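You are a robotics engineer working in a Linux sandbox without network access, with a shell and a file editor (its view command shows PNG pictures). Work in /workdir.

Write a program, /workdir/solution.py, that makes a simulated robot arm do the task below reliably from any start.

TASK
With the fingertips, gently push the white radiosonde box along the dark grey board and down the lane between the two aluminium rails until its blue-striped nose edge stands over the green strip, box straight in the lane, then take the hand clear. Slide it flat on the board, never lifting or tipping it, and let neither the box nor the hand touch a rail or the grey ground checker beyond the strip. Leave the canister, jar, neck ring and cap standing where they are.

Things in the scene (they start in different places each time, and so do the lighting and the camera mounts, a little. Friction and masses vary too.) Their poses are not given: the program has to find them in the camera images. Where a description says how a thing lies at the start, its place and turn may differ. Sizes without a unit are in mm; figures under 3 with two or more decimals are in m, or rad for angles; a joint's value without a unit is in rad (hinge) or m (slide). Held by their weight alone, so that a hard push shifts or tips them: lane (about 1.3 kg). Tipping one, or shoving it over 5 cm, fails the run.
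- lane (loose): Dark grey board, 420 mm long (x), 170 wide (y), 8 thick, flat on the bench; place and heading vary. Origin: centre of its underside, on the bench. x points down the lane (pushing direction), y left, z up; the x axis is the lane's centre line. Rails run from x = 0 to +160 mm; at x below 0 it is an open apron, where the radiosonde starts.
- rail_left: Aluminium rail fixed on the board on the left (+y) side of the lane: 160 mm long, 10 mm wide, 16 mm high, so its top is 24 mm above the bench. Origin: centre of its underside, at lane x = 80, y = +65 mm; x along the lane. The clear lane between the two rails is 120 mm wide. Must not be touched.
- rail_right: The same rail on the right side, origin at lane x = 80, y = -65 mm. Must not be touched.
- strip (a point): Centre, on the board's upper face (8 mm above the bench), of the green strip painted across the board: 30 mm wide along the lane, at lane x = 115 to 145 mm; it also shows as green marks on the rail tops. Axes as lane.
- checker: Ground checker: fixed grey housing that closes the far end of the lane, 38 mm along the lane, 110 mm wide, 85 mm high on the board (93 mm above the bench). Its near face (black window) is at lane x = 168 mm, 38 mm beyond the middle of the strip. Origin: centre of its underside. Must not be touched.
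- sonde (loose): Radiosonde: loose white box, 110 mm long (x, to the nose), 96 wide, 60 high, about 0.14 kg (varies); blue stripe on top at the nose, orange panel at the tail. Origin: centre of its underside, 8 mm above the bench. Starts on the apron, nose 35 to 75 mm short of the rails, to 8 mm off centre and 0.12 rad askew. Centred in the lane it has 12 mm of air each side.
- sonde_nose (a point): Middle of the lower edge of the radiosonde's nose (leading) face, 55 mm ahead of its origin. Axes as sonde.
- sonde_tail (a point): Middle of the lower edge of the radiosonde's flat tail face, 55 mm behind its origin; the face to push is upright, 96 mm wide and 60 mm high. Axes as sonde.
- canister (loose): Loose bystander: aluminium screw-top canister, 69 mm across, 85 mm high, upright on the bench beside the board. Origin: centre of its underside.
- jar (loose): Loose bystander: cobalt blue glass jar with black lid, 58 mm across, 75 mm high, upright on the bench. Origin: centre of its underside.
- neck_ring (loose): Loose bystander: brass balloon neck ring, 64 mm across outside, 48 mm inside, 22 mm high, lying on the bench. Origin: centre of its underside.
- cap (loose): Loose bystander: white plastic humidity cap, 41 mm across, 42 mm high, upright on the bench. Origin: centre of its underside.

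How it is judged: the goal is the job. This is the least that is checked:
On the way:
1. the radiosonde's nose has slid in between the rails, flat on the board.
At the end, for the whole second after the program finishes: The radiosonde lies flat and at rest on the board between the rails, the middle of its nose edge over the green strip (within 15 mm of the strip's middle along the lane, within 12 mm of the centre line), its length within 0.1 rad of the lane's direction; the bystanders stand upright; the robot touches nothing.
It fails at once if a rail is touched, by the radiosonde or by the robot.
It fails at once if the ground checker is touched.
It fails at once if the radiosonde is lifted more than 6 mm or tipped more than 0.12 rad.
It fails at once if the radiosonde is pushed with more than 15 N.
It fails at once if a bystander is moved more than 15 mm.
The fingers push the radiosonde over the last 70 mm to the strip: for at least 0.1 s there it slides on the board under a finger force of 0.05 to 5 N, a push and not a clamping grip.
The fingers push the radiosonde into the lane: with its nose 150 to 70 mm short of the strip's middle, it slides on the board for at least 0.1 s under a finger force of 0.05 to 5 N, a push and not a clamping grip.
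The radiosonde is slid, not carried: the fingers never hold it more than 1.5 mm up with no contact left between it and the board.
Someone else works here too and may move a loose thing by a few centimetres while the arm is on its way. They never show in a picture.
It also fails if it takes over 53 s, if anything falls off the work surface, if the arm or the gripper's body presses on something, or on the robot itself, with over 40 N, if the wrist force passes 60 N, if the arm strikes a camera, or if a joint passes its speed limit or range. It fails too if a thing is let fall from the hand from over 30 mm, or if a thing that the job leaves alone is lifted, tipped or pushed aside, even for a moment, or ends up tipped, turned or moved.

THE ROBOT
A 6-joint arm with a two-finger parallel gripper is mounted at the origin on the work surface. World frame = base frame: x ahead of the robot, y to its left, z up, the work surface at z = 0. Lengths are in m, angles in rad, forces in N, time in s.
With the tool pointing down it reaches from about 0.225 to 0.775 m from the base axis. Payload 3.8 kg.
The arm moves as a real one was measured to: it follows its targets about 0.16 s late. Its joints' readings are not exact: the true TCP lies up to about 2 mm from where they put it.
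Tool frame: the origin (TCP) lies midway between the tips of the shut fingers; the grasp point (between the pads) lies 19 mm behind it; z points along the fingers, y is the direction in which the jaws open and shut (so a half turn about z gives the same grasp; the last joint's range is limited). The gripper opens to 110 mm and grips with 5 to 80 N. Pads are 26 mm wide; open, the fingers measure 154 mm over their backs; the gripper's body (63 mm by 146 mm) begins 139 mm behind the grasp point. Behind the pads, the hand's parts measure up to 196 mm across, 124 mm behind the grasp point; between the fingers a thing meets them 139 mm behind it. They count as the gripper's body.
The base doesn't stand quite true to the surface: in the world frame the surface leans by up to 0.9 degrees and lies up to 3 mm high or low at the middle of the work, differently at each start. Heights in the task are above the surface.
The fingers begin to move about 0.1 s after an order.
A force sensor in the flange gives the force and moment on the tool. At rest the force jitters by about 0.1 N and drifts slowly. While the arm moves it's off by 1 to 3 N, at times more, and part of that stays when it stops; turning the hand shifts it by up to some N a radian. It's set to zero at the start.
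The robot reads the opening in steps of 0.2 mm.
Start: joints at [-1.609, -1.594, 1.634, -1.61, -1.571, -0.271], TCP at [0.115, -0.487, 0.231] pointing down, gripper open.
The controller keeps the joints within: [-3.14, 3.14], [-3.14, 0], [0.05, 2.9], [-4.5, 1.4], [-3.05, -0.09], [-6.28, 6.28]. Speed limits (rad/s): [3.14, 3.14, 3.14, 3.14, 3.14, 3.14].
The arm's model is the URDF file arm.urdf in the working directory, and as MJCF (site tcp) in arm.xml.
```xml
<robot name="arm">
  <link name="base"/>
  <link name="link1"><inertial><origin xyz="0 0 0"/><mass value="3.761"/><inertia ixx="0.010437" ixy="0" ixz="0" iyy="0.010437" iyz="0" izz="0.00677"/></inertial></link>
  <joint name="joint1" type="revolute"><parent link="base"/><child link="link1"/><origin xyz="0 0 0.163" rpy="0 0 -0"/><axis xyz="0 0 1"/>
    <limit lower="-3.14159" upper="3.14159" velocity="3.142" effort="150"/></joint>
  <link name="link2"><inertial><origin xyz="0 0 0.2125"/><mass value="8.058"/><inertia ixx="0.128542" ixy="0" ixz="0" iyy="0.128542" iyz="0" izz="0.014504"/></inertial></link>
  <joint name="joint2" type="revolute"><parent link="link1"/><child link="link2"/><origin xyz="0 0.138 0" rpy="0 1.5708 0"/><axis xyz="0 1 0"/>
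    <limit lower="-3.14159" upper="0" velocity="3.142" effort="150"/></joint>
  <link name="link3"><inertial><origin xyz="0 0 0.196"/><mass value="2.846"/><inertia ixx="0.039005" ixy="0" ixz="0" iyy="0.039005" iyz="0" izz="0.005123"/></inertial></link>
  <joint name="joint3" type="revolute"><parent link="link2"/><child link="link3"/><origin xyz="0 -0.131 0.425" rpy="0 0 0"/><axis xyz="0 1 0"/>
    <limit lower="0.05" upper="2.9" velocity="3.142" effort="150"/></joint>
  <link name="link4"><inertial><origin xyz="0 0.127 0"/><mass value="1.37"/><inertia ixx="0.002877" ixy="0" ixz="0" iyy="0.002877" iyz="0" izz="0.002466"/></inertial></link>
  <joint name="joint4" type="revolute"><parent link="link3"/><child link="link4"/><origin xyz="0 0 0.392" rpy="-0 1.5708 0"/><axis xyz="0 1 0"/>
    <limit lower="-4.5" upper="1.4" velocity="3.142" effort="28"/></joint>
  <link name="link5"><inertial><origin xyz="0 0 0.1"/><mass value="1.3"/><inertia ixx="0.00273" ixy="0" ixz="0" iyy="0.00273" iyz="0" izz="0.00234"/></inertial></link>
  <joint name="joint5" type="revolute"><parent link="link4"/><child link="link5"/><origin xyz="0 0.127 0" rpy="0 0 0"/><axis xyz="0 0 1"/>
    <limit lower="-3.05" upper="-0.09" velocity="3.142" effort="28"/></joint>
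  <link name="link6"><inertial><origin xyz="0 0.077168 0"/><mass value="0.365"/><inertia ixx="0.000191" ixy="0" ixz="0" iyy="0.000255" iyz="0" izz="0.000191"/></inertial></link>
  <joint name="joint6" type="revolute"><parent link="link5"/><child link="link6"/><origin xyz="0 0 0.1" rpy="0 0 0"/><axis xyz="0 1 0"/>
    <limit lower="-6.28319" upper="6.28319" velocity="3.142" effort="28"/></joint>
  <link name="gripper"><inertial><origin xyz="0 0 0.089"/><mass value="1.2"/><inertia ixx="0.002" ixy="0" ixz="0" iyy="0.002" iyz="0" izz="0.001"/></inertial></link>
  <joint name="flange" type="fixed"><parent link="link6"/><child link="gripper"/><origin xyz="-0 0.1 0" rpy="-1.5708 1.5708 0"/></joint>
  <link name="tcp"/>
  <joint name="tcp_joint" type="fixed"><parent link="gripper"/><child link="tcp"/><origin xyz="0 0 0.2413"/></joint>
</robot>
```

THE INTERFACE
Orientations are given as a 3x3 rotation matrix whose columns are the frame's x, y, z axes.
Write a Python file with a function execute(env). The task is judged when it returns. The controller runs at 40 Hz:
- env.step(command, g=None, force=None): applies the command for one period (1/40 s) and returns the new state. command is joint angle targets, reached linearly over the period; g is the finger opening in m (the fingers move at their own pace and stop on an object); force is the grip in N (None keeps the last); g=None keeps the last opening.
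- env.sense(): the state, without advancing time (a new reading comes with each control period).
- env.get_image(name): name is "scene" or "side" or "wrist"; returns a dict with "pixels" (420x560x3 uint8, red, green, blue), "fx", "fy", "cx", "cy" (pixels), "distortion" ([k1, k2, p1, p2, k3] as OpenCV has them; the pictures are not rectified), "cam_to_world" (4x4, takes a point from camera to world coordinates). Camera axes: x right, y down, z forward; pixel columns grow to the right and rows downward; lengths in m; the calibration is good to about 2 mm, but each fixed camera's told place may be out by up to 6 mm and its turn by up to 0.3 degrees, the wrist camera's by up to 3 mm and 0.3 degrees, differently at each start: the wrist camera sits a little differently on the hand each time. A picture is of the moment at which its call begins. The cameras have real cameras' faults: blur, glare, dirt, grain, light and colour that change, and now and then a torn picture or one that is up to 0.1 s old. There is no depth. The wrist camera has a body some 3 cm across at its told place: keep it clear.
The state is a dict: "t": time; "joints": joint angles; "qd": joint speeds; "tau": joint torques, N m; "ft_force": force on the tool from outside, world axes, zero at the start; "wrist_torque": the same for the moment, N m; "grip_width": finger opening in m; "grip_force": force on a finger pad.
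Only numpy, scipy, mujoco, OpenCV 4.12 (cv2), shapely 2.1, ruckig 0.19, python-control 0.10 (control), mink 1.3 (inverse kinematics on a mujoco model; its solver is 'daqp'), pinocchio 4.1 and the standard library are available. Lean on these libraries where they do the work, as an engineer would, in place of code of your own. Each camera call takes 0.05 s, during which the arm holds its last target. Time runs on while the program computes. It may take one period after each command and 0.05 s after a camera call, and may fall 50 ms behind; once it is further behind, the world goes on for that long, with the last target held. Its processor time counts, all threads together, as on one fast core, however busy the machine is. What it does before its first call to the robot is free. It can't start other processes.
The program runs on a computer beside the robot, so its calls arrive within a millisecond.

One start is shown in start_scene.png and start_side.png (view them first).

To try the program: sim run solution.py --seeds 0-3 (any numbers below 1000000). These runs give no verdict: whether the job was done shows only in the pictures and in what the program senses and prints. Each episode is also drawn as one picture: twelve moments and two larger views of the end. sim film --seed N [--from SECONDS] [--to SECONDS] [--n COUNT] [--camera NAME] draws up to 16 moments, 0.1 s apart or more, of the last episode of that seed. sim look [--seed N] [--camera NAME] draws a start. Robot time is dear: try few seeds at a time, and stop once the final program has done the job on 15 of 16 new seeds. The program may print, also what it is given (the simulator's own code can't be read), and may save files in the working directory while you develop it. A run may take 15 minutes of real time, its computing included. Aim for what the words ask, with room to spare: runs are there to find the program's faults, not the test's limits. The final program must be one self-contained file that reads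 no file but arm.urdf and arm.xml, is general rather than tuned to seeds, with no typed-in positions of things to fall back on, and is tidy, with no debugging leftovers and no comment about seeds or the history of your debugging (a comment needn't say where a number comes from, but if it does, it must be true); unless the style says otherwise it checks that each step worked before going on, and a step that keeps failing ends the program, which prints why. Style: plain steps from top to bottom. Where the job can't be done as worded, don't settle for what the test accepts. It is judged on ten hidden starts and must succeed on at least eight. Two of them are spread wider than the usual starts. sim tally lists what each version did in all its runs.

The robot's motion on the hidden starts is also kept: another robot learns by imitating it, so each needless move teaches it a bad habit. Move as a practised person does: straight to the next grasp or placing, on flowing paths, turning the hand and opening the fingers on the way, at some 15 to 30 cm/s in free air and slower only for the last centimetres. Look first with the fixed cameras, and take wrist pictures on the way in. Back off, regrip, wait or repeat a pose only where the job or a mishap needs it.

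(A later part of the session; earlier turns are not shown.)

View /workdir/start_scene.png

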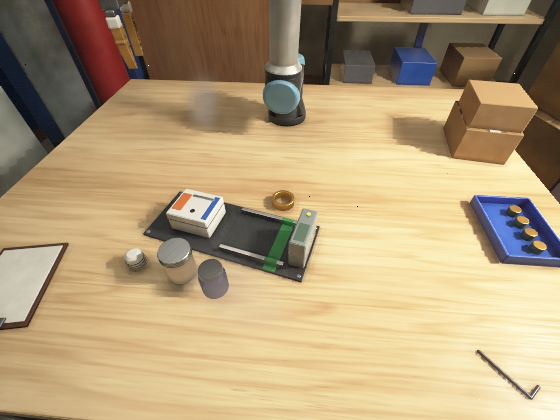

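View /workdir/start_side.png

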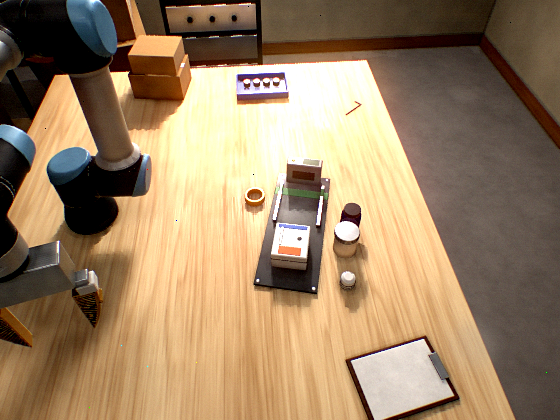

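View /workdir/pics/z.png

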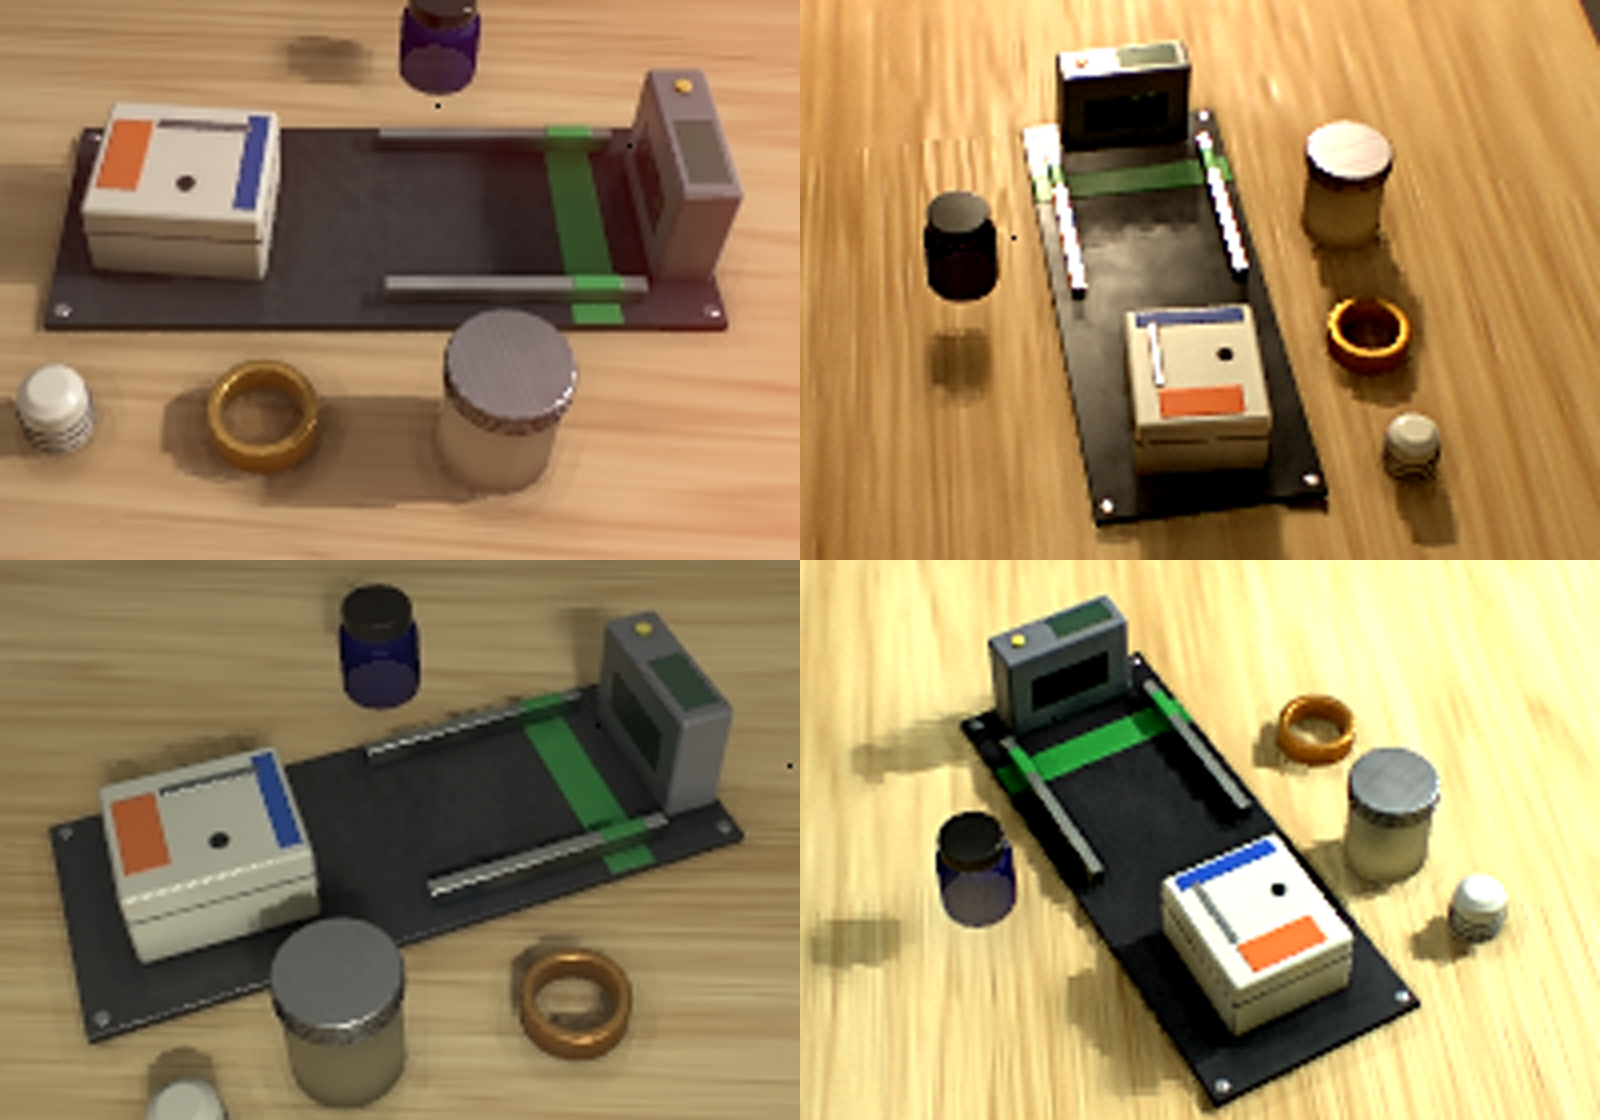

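```bash
cd /workdir; cat > vis.py <<'E'
import cv2
import numpy as np
from scipy.spatial.transform import Rotation
cv2.setNumThreads(1)
BOARD_TOP = 0.008
LIGHT, GREEN, WARM = 0, 1, 2
CHANNELS = np.array([[1/3, 1/3, 1/3], [-1, 2, -1], [1, 0, -1]], np.float32)

def pose(x=0, y=0, yaw=0, z=0, roll=0, pitch=0):
    T = np.eye(4)
    T[:3, :3] = Rotation.from_euler("xyz", [roll, pitch, yaw]).as_matrix()
    T[:3, 3] = x, y, z
    return T
def apply(T, p): return p @ T[:3, :3].T + T[:3, 3]

def outline(x0, x1, y0, y1, z, channel, sign, sides="nlrt"):
    """Edges (start, end, channel) of a level rectangle; the channel is higher to the left of each edge."""
    c = np.array([[x1, y0, z], [x1, y1, z], [x0, y1, z], [x0, y0, z]]) / 1000
    e = [(c[i], c[(i + 1) % 4]) for i, s in enumerate("nltr") if s in sides]
    return [(a, b, channel) if sign > 0 else (b, a, channel) for a, b in e]

class Picture:
    def __init__(s, shot):
        s.K = np.array([shot["fx"], shot["fy"]]); s.c = np.array([shot["cx"], shot["cy"]])
        s.dist = shot["distortion"]; s.to_world = np.array(shot["cam_to_world"]); s.from_world = np.linalg.inv(s.to_world)
        rgb = cv2.GaussianBlur(shot["pixels"].astype(np.float32), (0, 0), 0.7)
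        s.channels = cv2.transform(cv2.log(rgb + 20), CHANNELS)
    def project(s, p):
        c = apply(s.from_world, p)
        u = c[..., :2] / np.maximum(c[..., 2:], 0.02)
        r2 = np.minimum((u ** 2).sum(-1, keepdims=True), 1.5)
        return u * (1 + s.dist[0] * r2 + s.dist[1] * r2 ** 2) * s.K + s.c
    def sample(s, uv):
        return cv2.remap(s.channels, uv.astype(np.float32), None, cv2.INTER_LINEAR, borderMode=cv2.BORDER_REPLICATE)

def points(edges, gap):
    P, D, C = [], [], []
    for a, b, ch in edges:
        L = np.linalg.norm(b - a); n = max(2, int(L / gap))
        for t in (np.arange(n) + 1) / (n + 1):
            P.append(a + t * (b - a)); D.append((b - a) / L); C.append(ch)
    return np.array(P), np.array(D), np.array(C)

LANE_PLAN = outline(-210, 210, -85, 85, 0, LIGHT, -1) + 3*outline(115, 145, -60, 60, 0, GREEN, 1, "nt")
SONDE_PLAN = (outline(-53, 53, -46, 46, 60, LIGHT, 1) + 2*outline(-47, -21, -30, 30, 60, WARM, 1) + outline(38, 51, -40, 40, 60, WARM, -1))

def search(pics, edges, frame, reach, yaws, cell):
    P, D, C = points(edges, cell)
    r = int(np.linalg.norm(P[:, :2], axis=1).max() / cell) + 2
    nx, ny = (int(v / cell) for v in reach)
    gx, gy = np.meshgrid(np.arange(-nx - r, nx + r + 1) * cell, np.arange(-ny - r, ny + r + 1) * cell)
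    grid = apply(frame, np.dstack([gx, gy, np.full_like(gx, P[0, 2])]))
    slope = 0
    for pic in pics:
        plan = cv2.GaussianBlur(pic.sample(pic.project(grid)), (0, 0), 0.9)
        g = np.stack([cv2.Sobel(plan, -1, 1, 0), cv2.Sobel(plan, -1, 0, 1)], -1) / 8
        slope = slope + g / (np.linalg.norm(g, axis=-1, keepdims=True) + 0.05) / len(pics)
    used = sorted(set(C)); slope = np.ascontiguousarray(slope[:, :, used].reshape(*gx.shape, -1), np.float32)
    k = 2 * np.searchsorted(used, C)
    best = (-np.inf,)
    for yaw in yaws:
        T = pose(yaw=yaw); ij = np.rint(apply(T, P)[:, :2] / cell).astype(int) + r; d = apply(T, D)
        tpl = np.zeros((2 * r + 1, 2 * r + 1, 4), np.float32)
        np.add.at(tpl, (ij[:, 1], ij[:, 0], k), -d[:, 1]); np.add.at(tpl, (ij[:, 1], ij[:, 0], k + 1), d[:, 0])
        _, v, _, (i, j) = cv2.minMaxLoc(cv2.matchTemplate(slope, tpl, cv2.TM_CCORR))
        best = max(best, (v / len(P), (i - nx) * cell, (j - ny) * cell, yaw))
    return best
E
cat > t1.py <<'E'
from vis import *
import pickle,glob,time
ims=[]
for f in sorted(glob.glob('data/c*.pkl')):
    d=pickle.load(open(f,'rb')); t=time.time()
    pics=[Picture(d[0][1]),Picture(d[1][1])]
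    s,x,y,a=search(pics,LANE_PLAN,pose(.5,0,0,.008),(.3,.4),np.arange(-np.pi,np.pi,.06),.008)
    L=pose(.5+x,y,a,.008); t1=time.time()
    s2,x2,y2,a2=search(pics,SONDE_PLAN,L@pose(-.11),(.08,.06),np.arange(-.6,.61,.06),.003)
    print(f,np.round([s,.5+x,y,a,s2,x2-.11,y2,a2,t1-t,time.time()-t1],3))
E
OMP_NUM_THREADS=1 python t1.py
```

```text
data/c15737.pkl [ 0.588  0.524  0.088  1.778  0.456 -0.092 -0.009 -0.     0.449  0.056]
data/c18181.pkl [ 0.657  0.636 -0.064  1.418  0.583 -0.134  0.003 -0.18   0.436  0.051]
data/c30637.pkl [ 0.731  0.596 -0.088  1.178  0.601 -0.11   0.003 -0.06   0.41   0.051]
data/c33845.pkl [ 0.747  0.588 -0.04   1.478  0.666 -0.086  0.006 -0.06   0.41   0.057]
data/c44890.pkl [ 0.637  0.628 -0.048  1.238  0.593 -0.104  0.     0.12   0.422  0.054]
data/c49786.pkl [ 0.63   0.588  0.04   1.598  0.598 -0.122 -0.006 -0.06   0.43   0.051]
data/c51273.pkl [ 0.744  0.564 -0.032  1.958  0.625 -0.116 -0.006 -0.     0.437  0.051]
data/c54869.pkl [ 0.702  0.612 -0.032  1.118  0.594 -0.098  0.006  0.06   0.405  0.051]
data/c55541.pkl [ 0.65   0.604  0.064  1.298  0.584 -0.119  0.009  0.12   0.404  0.047]
data/c66111.pkl [ 0.637  0.62  -0.072  1.118  0.613 -0.122  0.006 -0.     0.414  0.051]
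data/c66554.pkl [ 0.64   0.604  0.048  1.178  0.558 -0.101  0.009 -0.     0.393  0.059]
data/c86716.pkl [ 0.641  0.596  0.104  1.838  0.624 -0.104  0.006  0.06   0.406  0.053]
```

```bash
cd /workdir; cat > rec.py <<'E'
import sys; sys.path.insert(0,'.')
exec(open('vis.py').read())
import mujoco, mink, pickle
from scipy.interpolate import BPoly
m=mujoco.MjModel.from_xml_path('arm.xml'); cfg=mink.Configuration(m); task=mink.FrameTask('tcp','site',1.,1.,lm_damping=1e-6)
def fk(q):
    cfg.update(q); return cfg.get_transform_frame_to_world('tcp','site').as_matrix()
def ik(T,q):
    cfg.update(q); task.set_target(mink.SE3.from_matrix(T))
    for _ in range(3): cfg.integrate_inplace(mink.solve_ik(cfg,[task],1.,'daqp',damping=1e-9),1.)
    return cfg.q.copy()
def execute(env):
    shots=[env.get_image('scene'),env.get_image('side')]
    key='%05d'%(abs(shots[0]['cam_to_world'][0,3])*1e7%1e5)
    pics=[Picture(s) for s in shots]
    s,x,y,a=search(pics,LANE_PLAN,pose(.5,0,0,.008),(.3,.4),np.arange(0,np.pi,.03),.006)
    L=pose(.5+x,y,a,.008)
    s2,x2,y2,a2=search(pics,SONDE_PLAN,L@pose(-.11),(.08,.06),np.arange(-.6,.61,.03),.003)
    q=env.sense()['joints']; T0=fk(q); print(T0.round(3))
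    fw=T0[:3,0]*np.sign(T0[1,0]); h0=np.arctan2(fw[1],fw[0]); Rd=pose(yaw=-h0)[:3,:3]@T0[:3,:3]; print(Rd.round(3))
    log=[];ims=[]
    def go(v):
        nonlocal q
        T=pose(v[0],v[1],v[3],v[2],0,-v[4]); T[:3,:3]=T[:3,:3]@Rd
        q=ik(T,q); st=env.step(q,g=.06); log.append((st['t'],T[:3,3],fk(st['joints'])[:3,3],st['ft_force']))
    def snap(n='wrist'):
        st=env.sense(); ims.append((n,st['t'],fk(st['joints']),env.get_image(n)))
    def at(x,z): return np.r_[apply(L,np.array([x,0,z])),a,.3]
    xt=x2-.11-.055-.013
    v0=np.r_[T0[:3,3],h0,0]
    B=BPoly(np.array([v0,(v0+at(xt-.1,.2))/2,at(xt-.04,.2),at(xt-.04,.06),at(xt-.03,.022)])[:,None],[0,1])
    for i in range(1,121):
        u=i/120; go(B(u**3*(10-15*u+6*u*u)))
        if i>40 and i%12==0: snap()
    for i in range(12): go(B(1))
    snap();snap('scene');snap('side')
    for i,x in enumerate(np.arange(xt-.03,.005,.05/40)):
        go(at(x,.022))
        if i%16==0: snap()
    for i in range(12): go(at(x,.022))
    snap();snap('scene');snap('side')
    for i in range(40): go(at(x-.05*(i/40)**2,.022+.1*(i/40)**3))
    for i in range(12): go(at(x-.05,.122))
    snap();snap('scene');snap('side')
    pickle.dump(dict(shots=shots,L=L,S=(x2-.11,y2,a2),log=log,ims=ims),open(f'data/r{key}.pkl','wb')); print(key,L[:2,3],a,x2-.11,y2,a2)
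E
sim run rec.py --seeds 1-4 --film; ls pics
```

```text
seed 1: ran (12.64 s, 0.49 s of it while the program computed)
  peaks (forces smoothed over 0.04 s; joint_speed as a share of its limit): {'wrist_N': 3.25, 'joint_speed': 0.29}
  printed:
    [[-0.231  0.973  0.     0.115]
     [ 0.973  0.231  0.    -0.487]
     [-0.     0.    -1.     0.231]
     [ 0.     0.     0.     1.   ]]
    [[ 1.  0. -0.]
     [ 0. -1. -0.]
     [-0.  0. -1.]]
    51273 [ 0.566 -0.03 ] 1.95 -0.119 -0.006 5.551115123125783e-16
seed 2: ran (12.42 s, 0.57 s of it while the program computed)
  peaks (forces smoothed over 0.04 s; joint_speed as a share of its limit): {'wrist_N': 2.33, 'joint_speed': 0.36}
  printed:
    [[-0.231  0.973  0.     0.115]
     [ 0.973  0.231 -0.    -0.487]
     [-0.     0.    -1.     0.231]
     [ 0.     0.     0.     1.   ]]
    [[ 1.  0. -0.]
     [ 0. -1. -0.]
     [-0.  0. -1.]]
    30637 [ 0.59 -0.09] 1.2 -0.107 0.0 -0.08999999999999952
seed 3: ran (12.82 s, 0.55 s of it while the program computed)
  peaks (forces smoothed over 0.04 s; joint_speed as a share of its limit): {'wrist_N': 3.05, 'joint_speed': 0.33}
  printed:
    [[-0.231  0.973  0.     0.115]
     [ 0.973  0.231  0.    -0.487]
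     [ 0.     0.    -1.     0.231]
     [ 0.     0.     0.     1.   ]]
    [[ 1. -0.  0.]
     [-0. -1. -0.]
     [ 0.  0. -1.]]
    49786 [0.59  0.042] 1.6199999999999999 -0.125 0.0 -0.0599999999999995
seed 4: ran (12.26 s, 0.51 s of it while the program computed)
  peaks (forces smoothed over 0.04 s; joint_speed as a share of its limit): {'wrist_N': 2.74, 'joint_speed': 0.43}
  printed:
    [[-0.231  0.973  0.     0.115]
     [ 0.973  0.231  0.    -0.487]
     [ 0.     0.    -1.     0.231]
     [ 0.     0.     0.     1.   ]]
    [[ 1. -0.  0.]
     [-0. -1. -0.]
     [ 0.  0. -1.]]
    66554 [0.602 0.048] 1.14 -0.101 0.003 5.551115123125783e-16
seed 1 drawn, picture: /workdir/pics/film_24_1.png
seed 2 drawn, picture: /workdir/pics/film_24_2.png
seed 3 drawn, picture: /workdir/pics/film_24_3.png
seed 4 drawn, picture: /workdir/pics/film_24_4.png
4 run
film_24_1.png
film_24_2.png
film_24_3.png
film_24_4.png
look_1.png
look_2.png
m_scene.png
m_side.png
z.png
```

View /workdir/pics/film_24_1.png

```bash
cd /workdir; cat > m2.py <<'E'
import pickle,glob,cv2,numpy as np
rows=[]
for f in sorted(glob.glob('data/r*.pkl')):
    d=pickle.load(open(f,'rb')); w=[i for i in d['ims'] if i[0]=='wrist']
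    rows.append(np.hstack([w[k][3]['pixels'][:,:,::-1] for k in (2,7,-2,-1)]))
cv2.imwrite('pics/w.png',np.vstack(rows))
import matplotlib.pyplot as plt
t=np.array([l[0] for l in d['log']]);c,a,F=[np.array([l[k] for l in d['log']]) for k in (1,2,3)]
fig,ax=plt.subplots(3,figsize=(14,9)); ax[0].plot(t,c,t,a,'--'); ax[1].plot(t,np.linalg.norm(np.gradient(a,t,axis=0),axis=1),'.-'); ax[2].plot(t,F); plt.savefig('pics/p.png')
E
python m2.py
```

View /workdir/pics/w.png

View /workdir/pics/p.png

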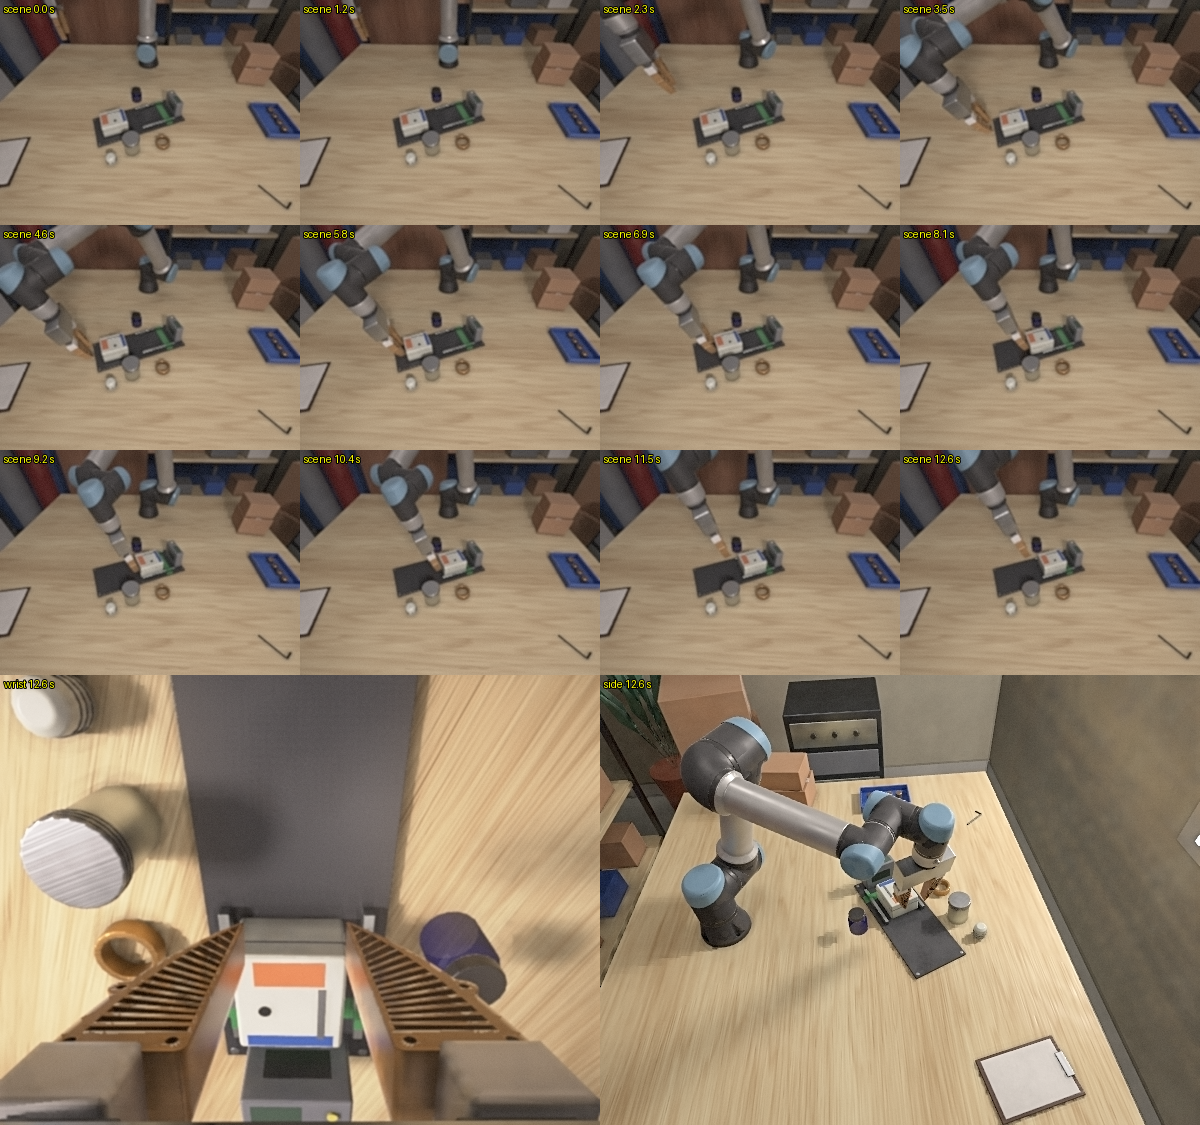

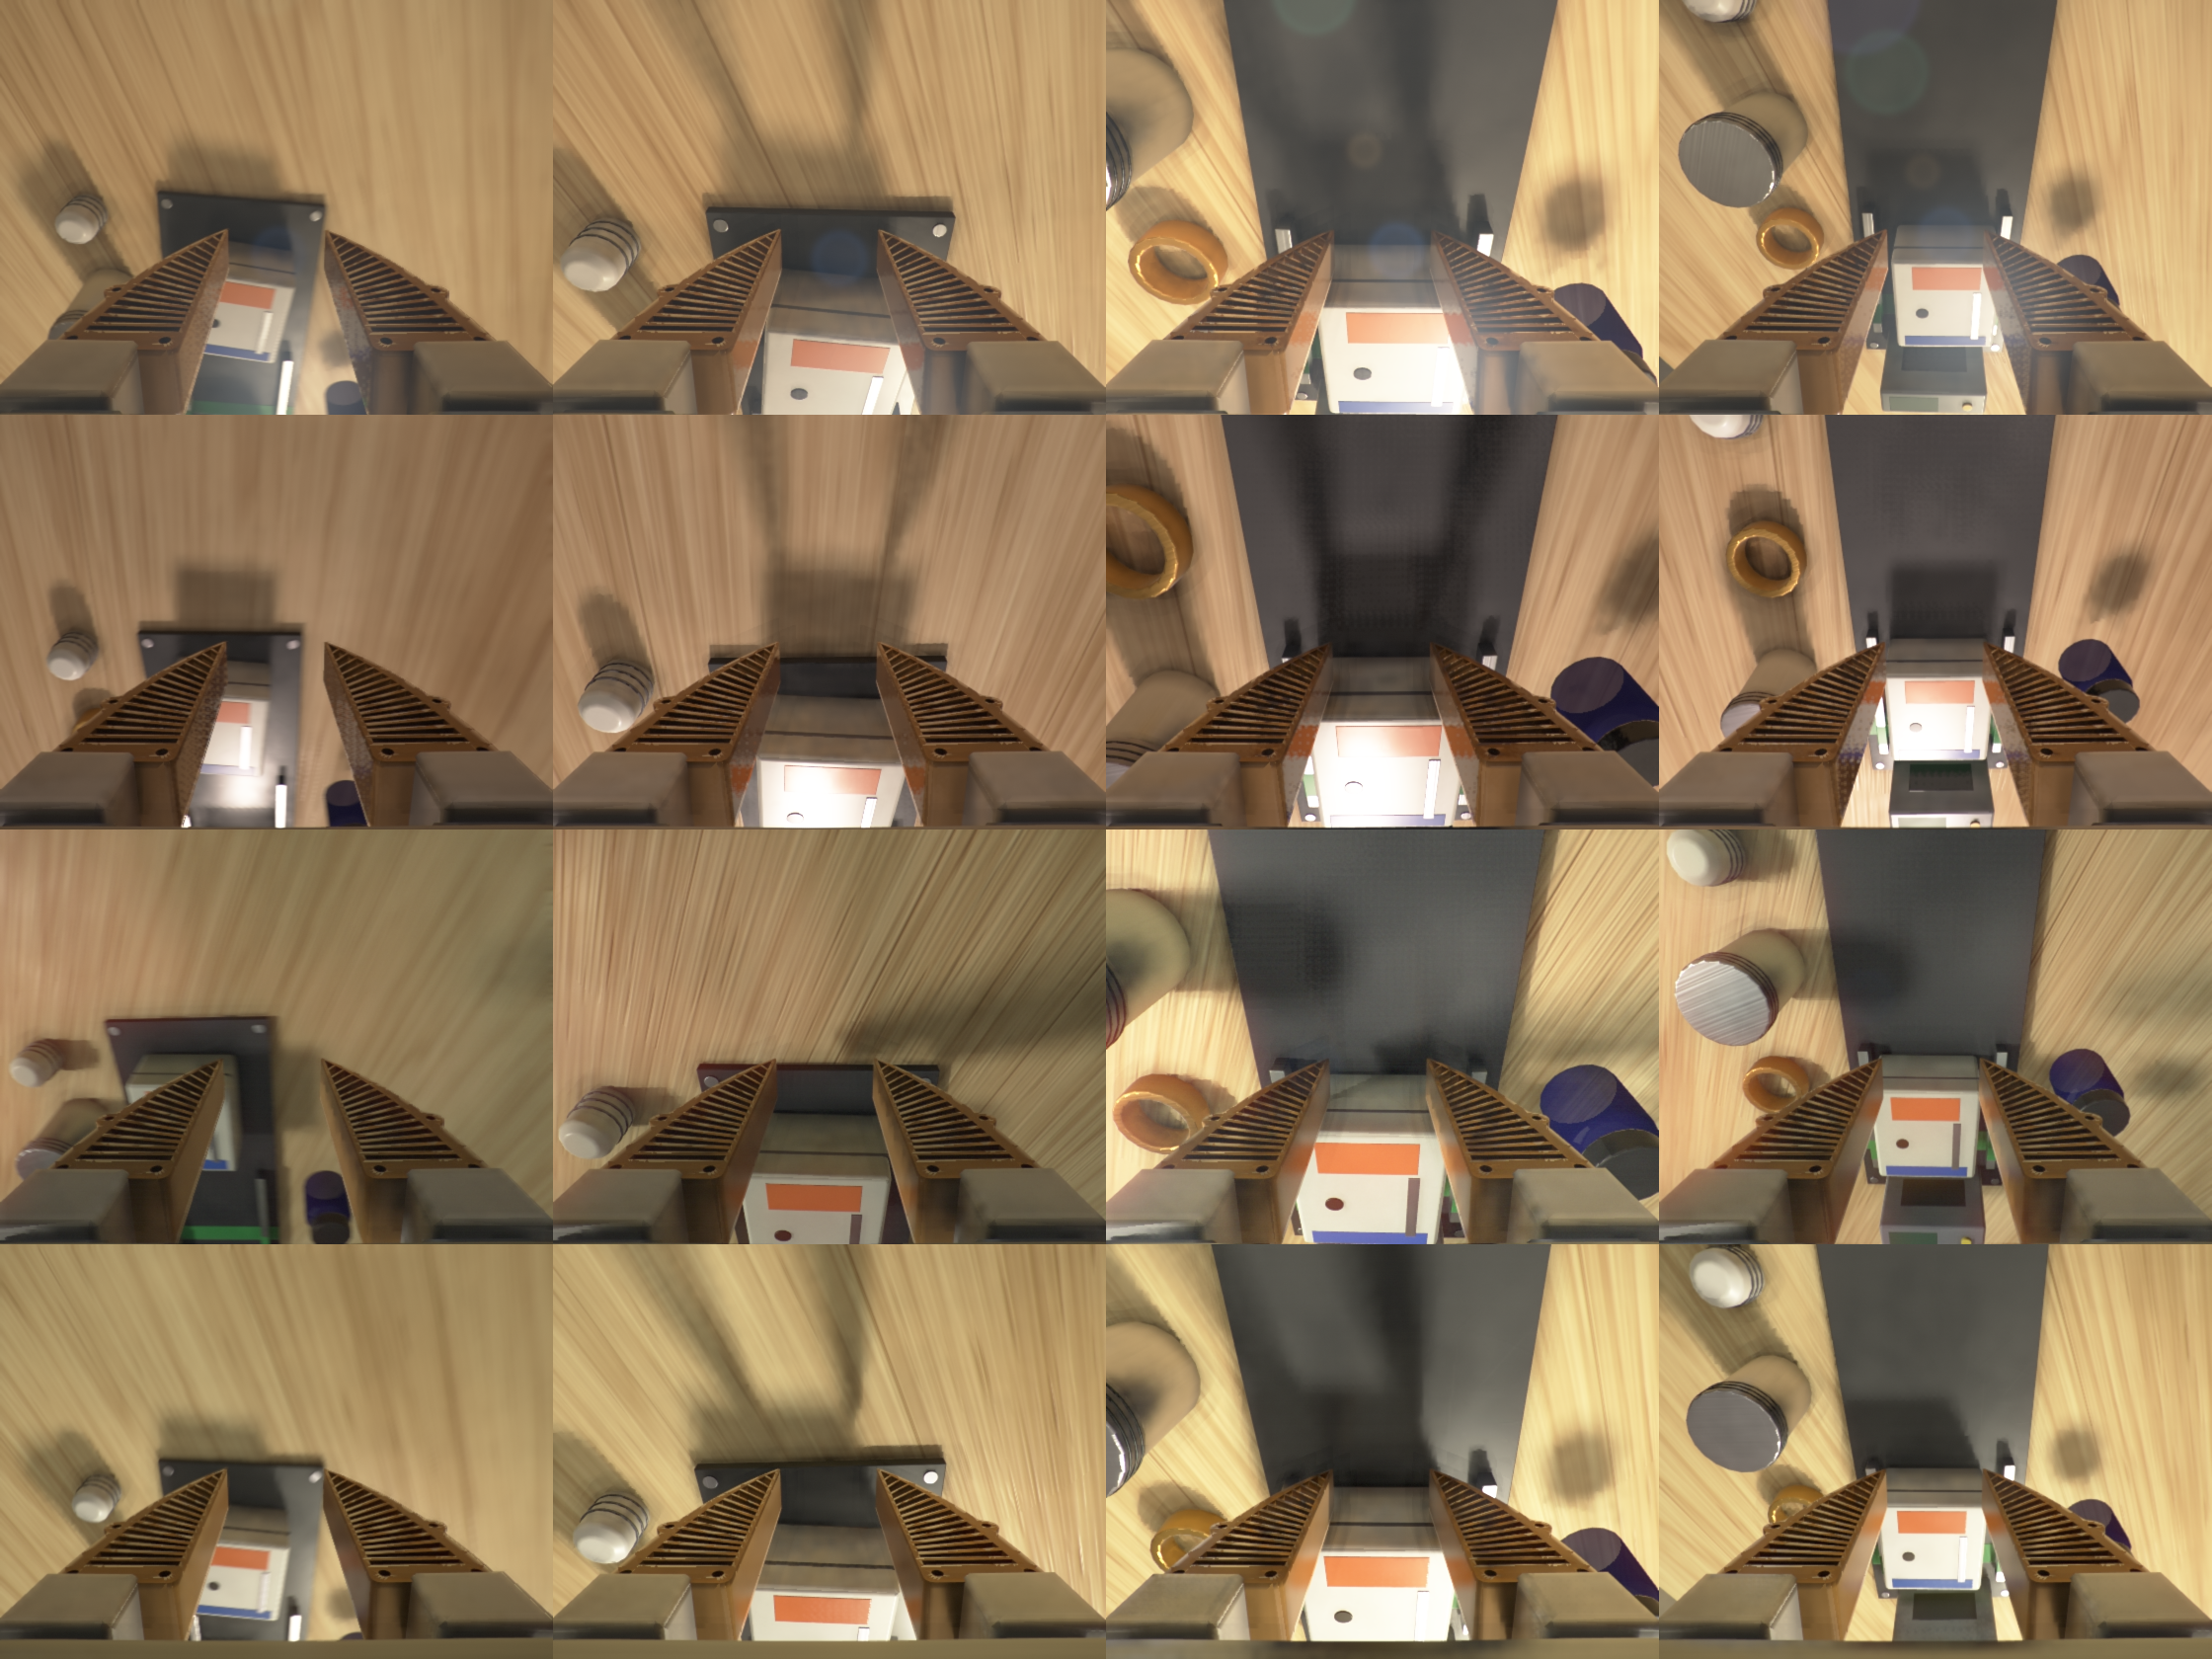

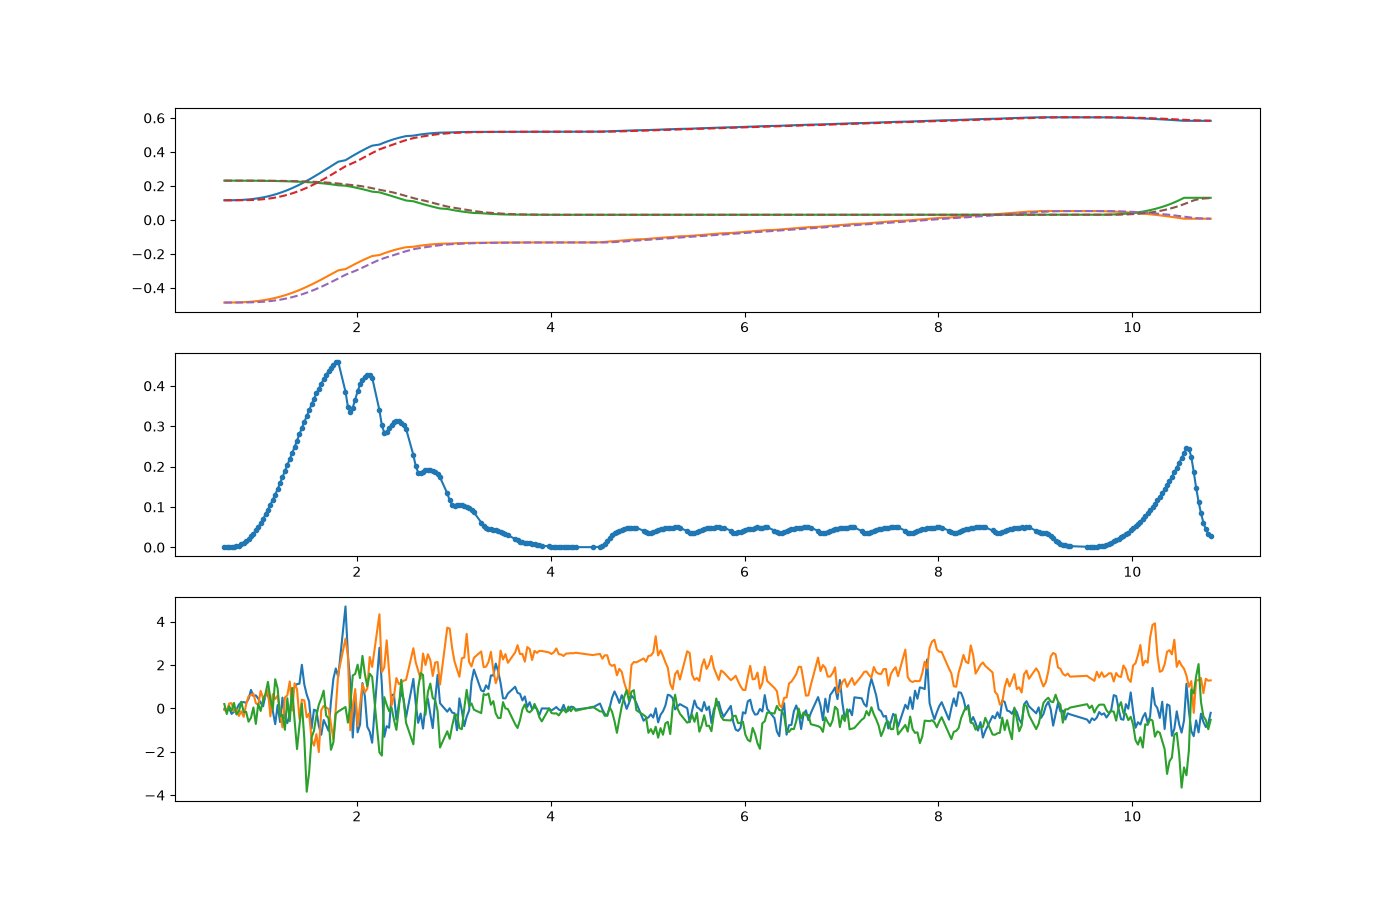

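```bash
cd /workdir; mkdir -p old; mv data/r*.pkl old/; python - <<'E'
s=open('rec.py').read()
s=s.replace("T=pose(v[0],v[1],v[3],v[2],0,-v[4])","T=pose(v[0],v[1],v[3]+np.pi,v[2],0,v[4])")
s=s.replace("a,.3]","a,.45]").replace("v0=np.r_[T0[:3,3],h0,0]","v0=np.r_[T0[:3,3],h0-np.pi,0]")
s=s.replace("""    for i in range(1,121):
        u=i/120; go(B(u**3*(10-15*u+6*u*u)))
        if i>40 and i%12==0: snap()""","""    for i in range(1,151):
        if i>50 and i%12 in (0,2): continue
        u=i/150; go(B(u**3*(10-15*u+6*u*u)))
        if i>50 and i%12==1: snap()""")
open('rec.py','w').write(s)
E
sim run rec.py --seeds 5-8 | grep -v '\[.*\]$'; sed -i 's/(2,7,-2,-1)/(2,4,9,14)/' m2.py; python m2.py
```

View /workdir/pics/w.png

View /workdir/pics/p.png

```text
seed 5: ran (13.33 s, 0.61 s of it while the program computed)
  peaks (forces smoothed over 0.04 s; joint_speed as a share of its limit): {'wrist_N': 2.3, 'joint_speed': 0.51}
  printed:
    18181 [ 0.638 -0.072] 1.38 -0.128 0.0 -0.08999999999999952
seed 6: ran (12.5 s, 0.6 s of it while the program computed)
  peaks (forces smoothed over 0.04 s; joint_speed as a share of its limit): {'wrist_N': 2.27, 'joint_speed': 0.52}
  printed:
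    33845 [ 0.59  -0.036] 1.47 -0.092 0.006 5.551115123125783e-16
seed 7: ran (13.12 s, 0.57 s of it while the program computed)
  peaks (forces smoothed over 0.04 s; joint_speed as a share of its limit): {'wrist_N': 2.25, 'joint_speed': 0.47}
  printed:
    55541 [0.602 0.066] 1.3499999999999999 -0.119 0.012 5.551115123125783e-16
seed 8: ran (12.57 s, 0.59 s of it while the program computed)
  peaks (forces smoothed over 0.04 s; joint_speed as a share of its limit): {'wrist_N': 2.24, 'joint_speed': 0.54}
  printed:
    15737 [0.518 0.09 ] 1.77 -0.095 -0.012 0.09000000000000064
seed 5 drawn, picture: /workdir/pics/film_28_5.png
seed 6 drawn, picture: /workdir/pics/film_28_6.png
seed 7 drawn, picture: /workdir/pics/film_28_7.png
seed 8 drawn, picture: /workdir/pics/film_28_8.png
4 run
```

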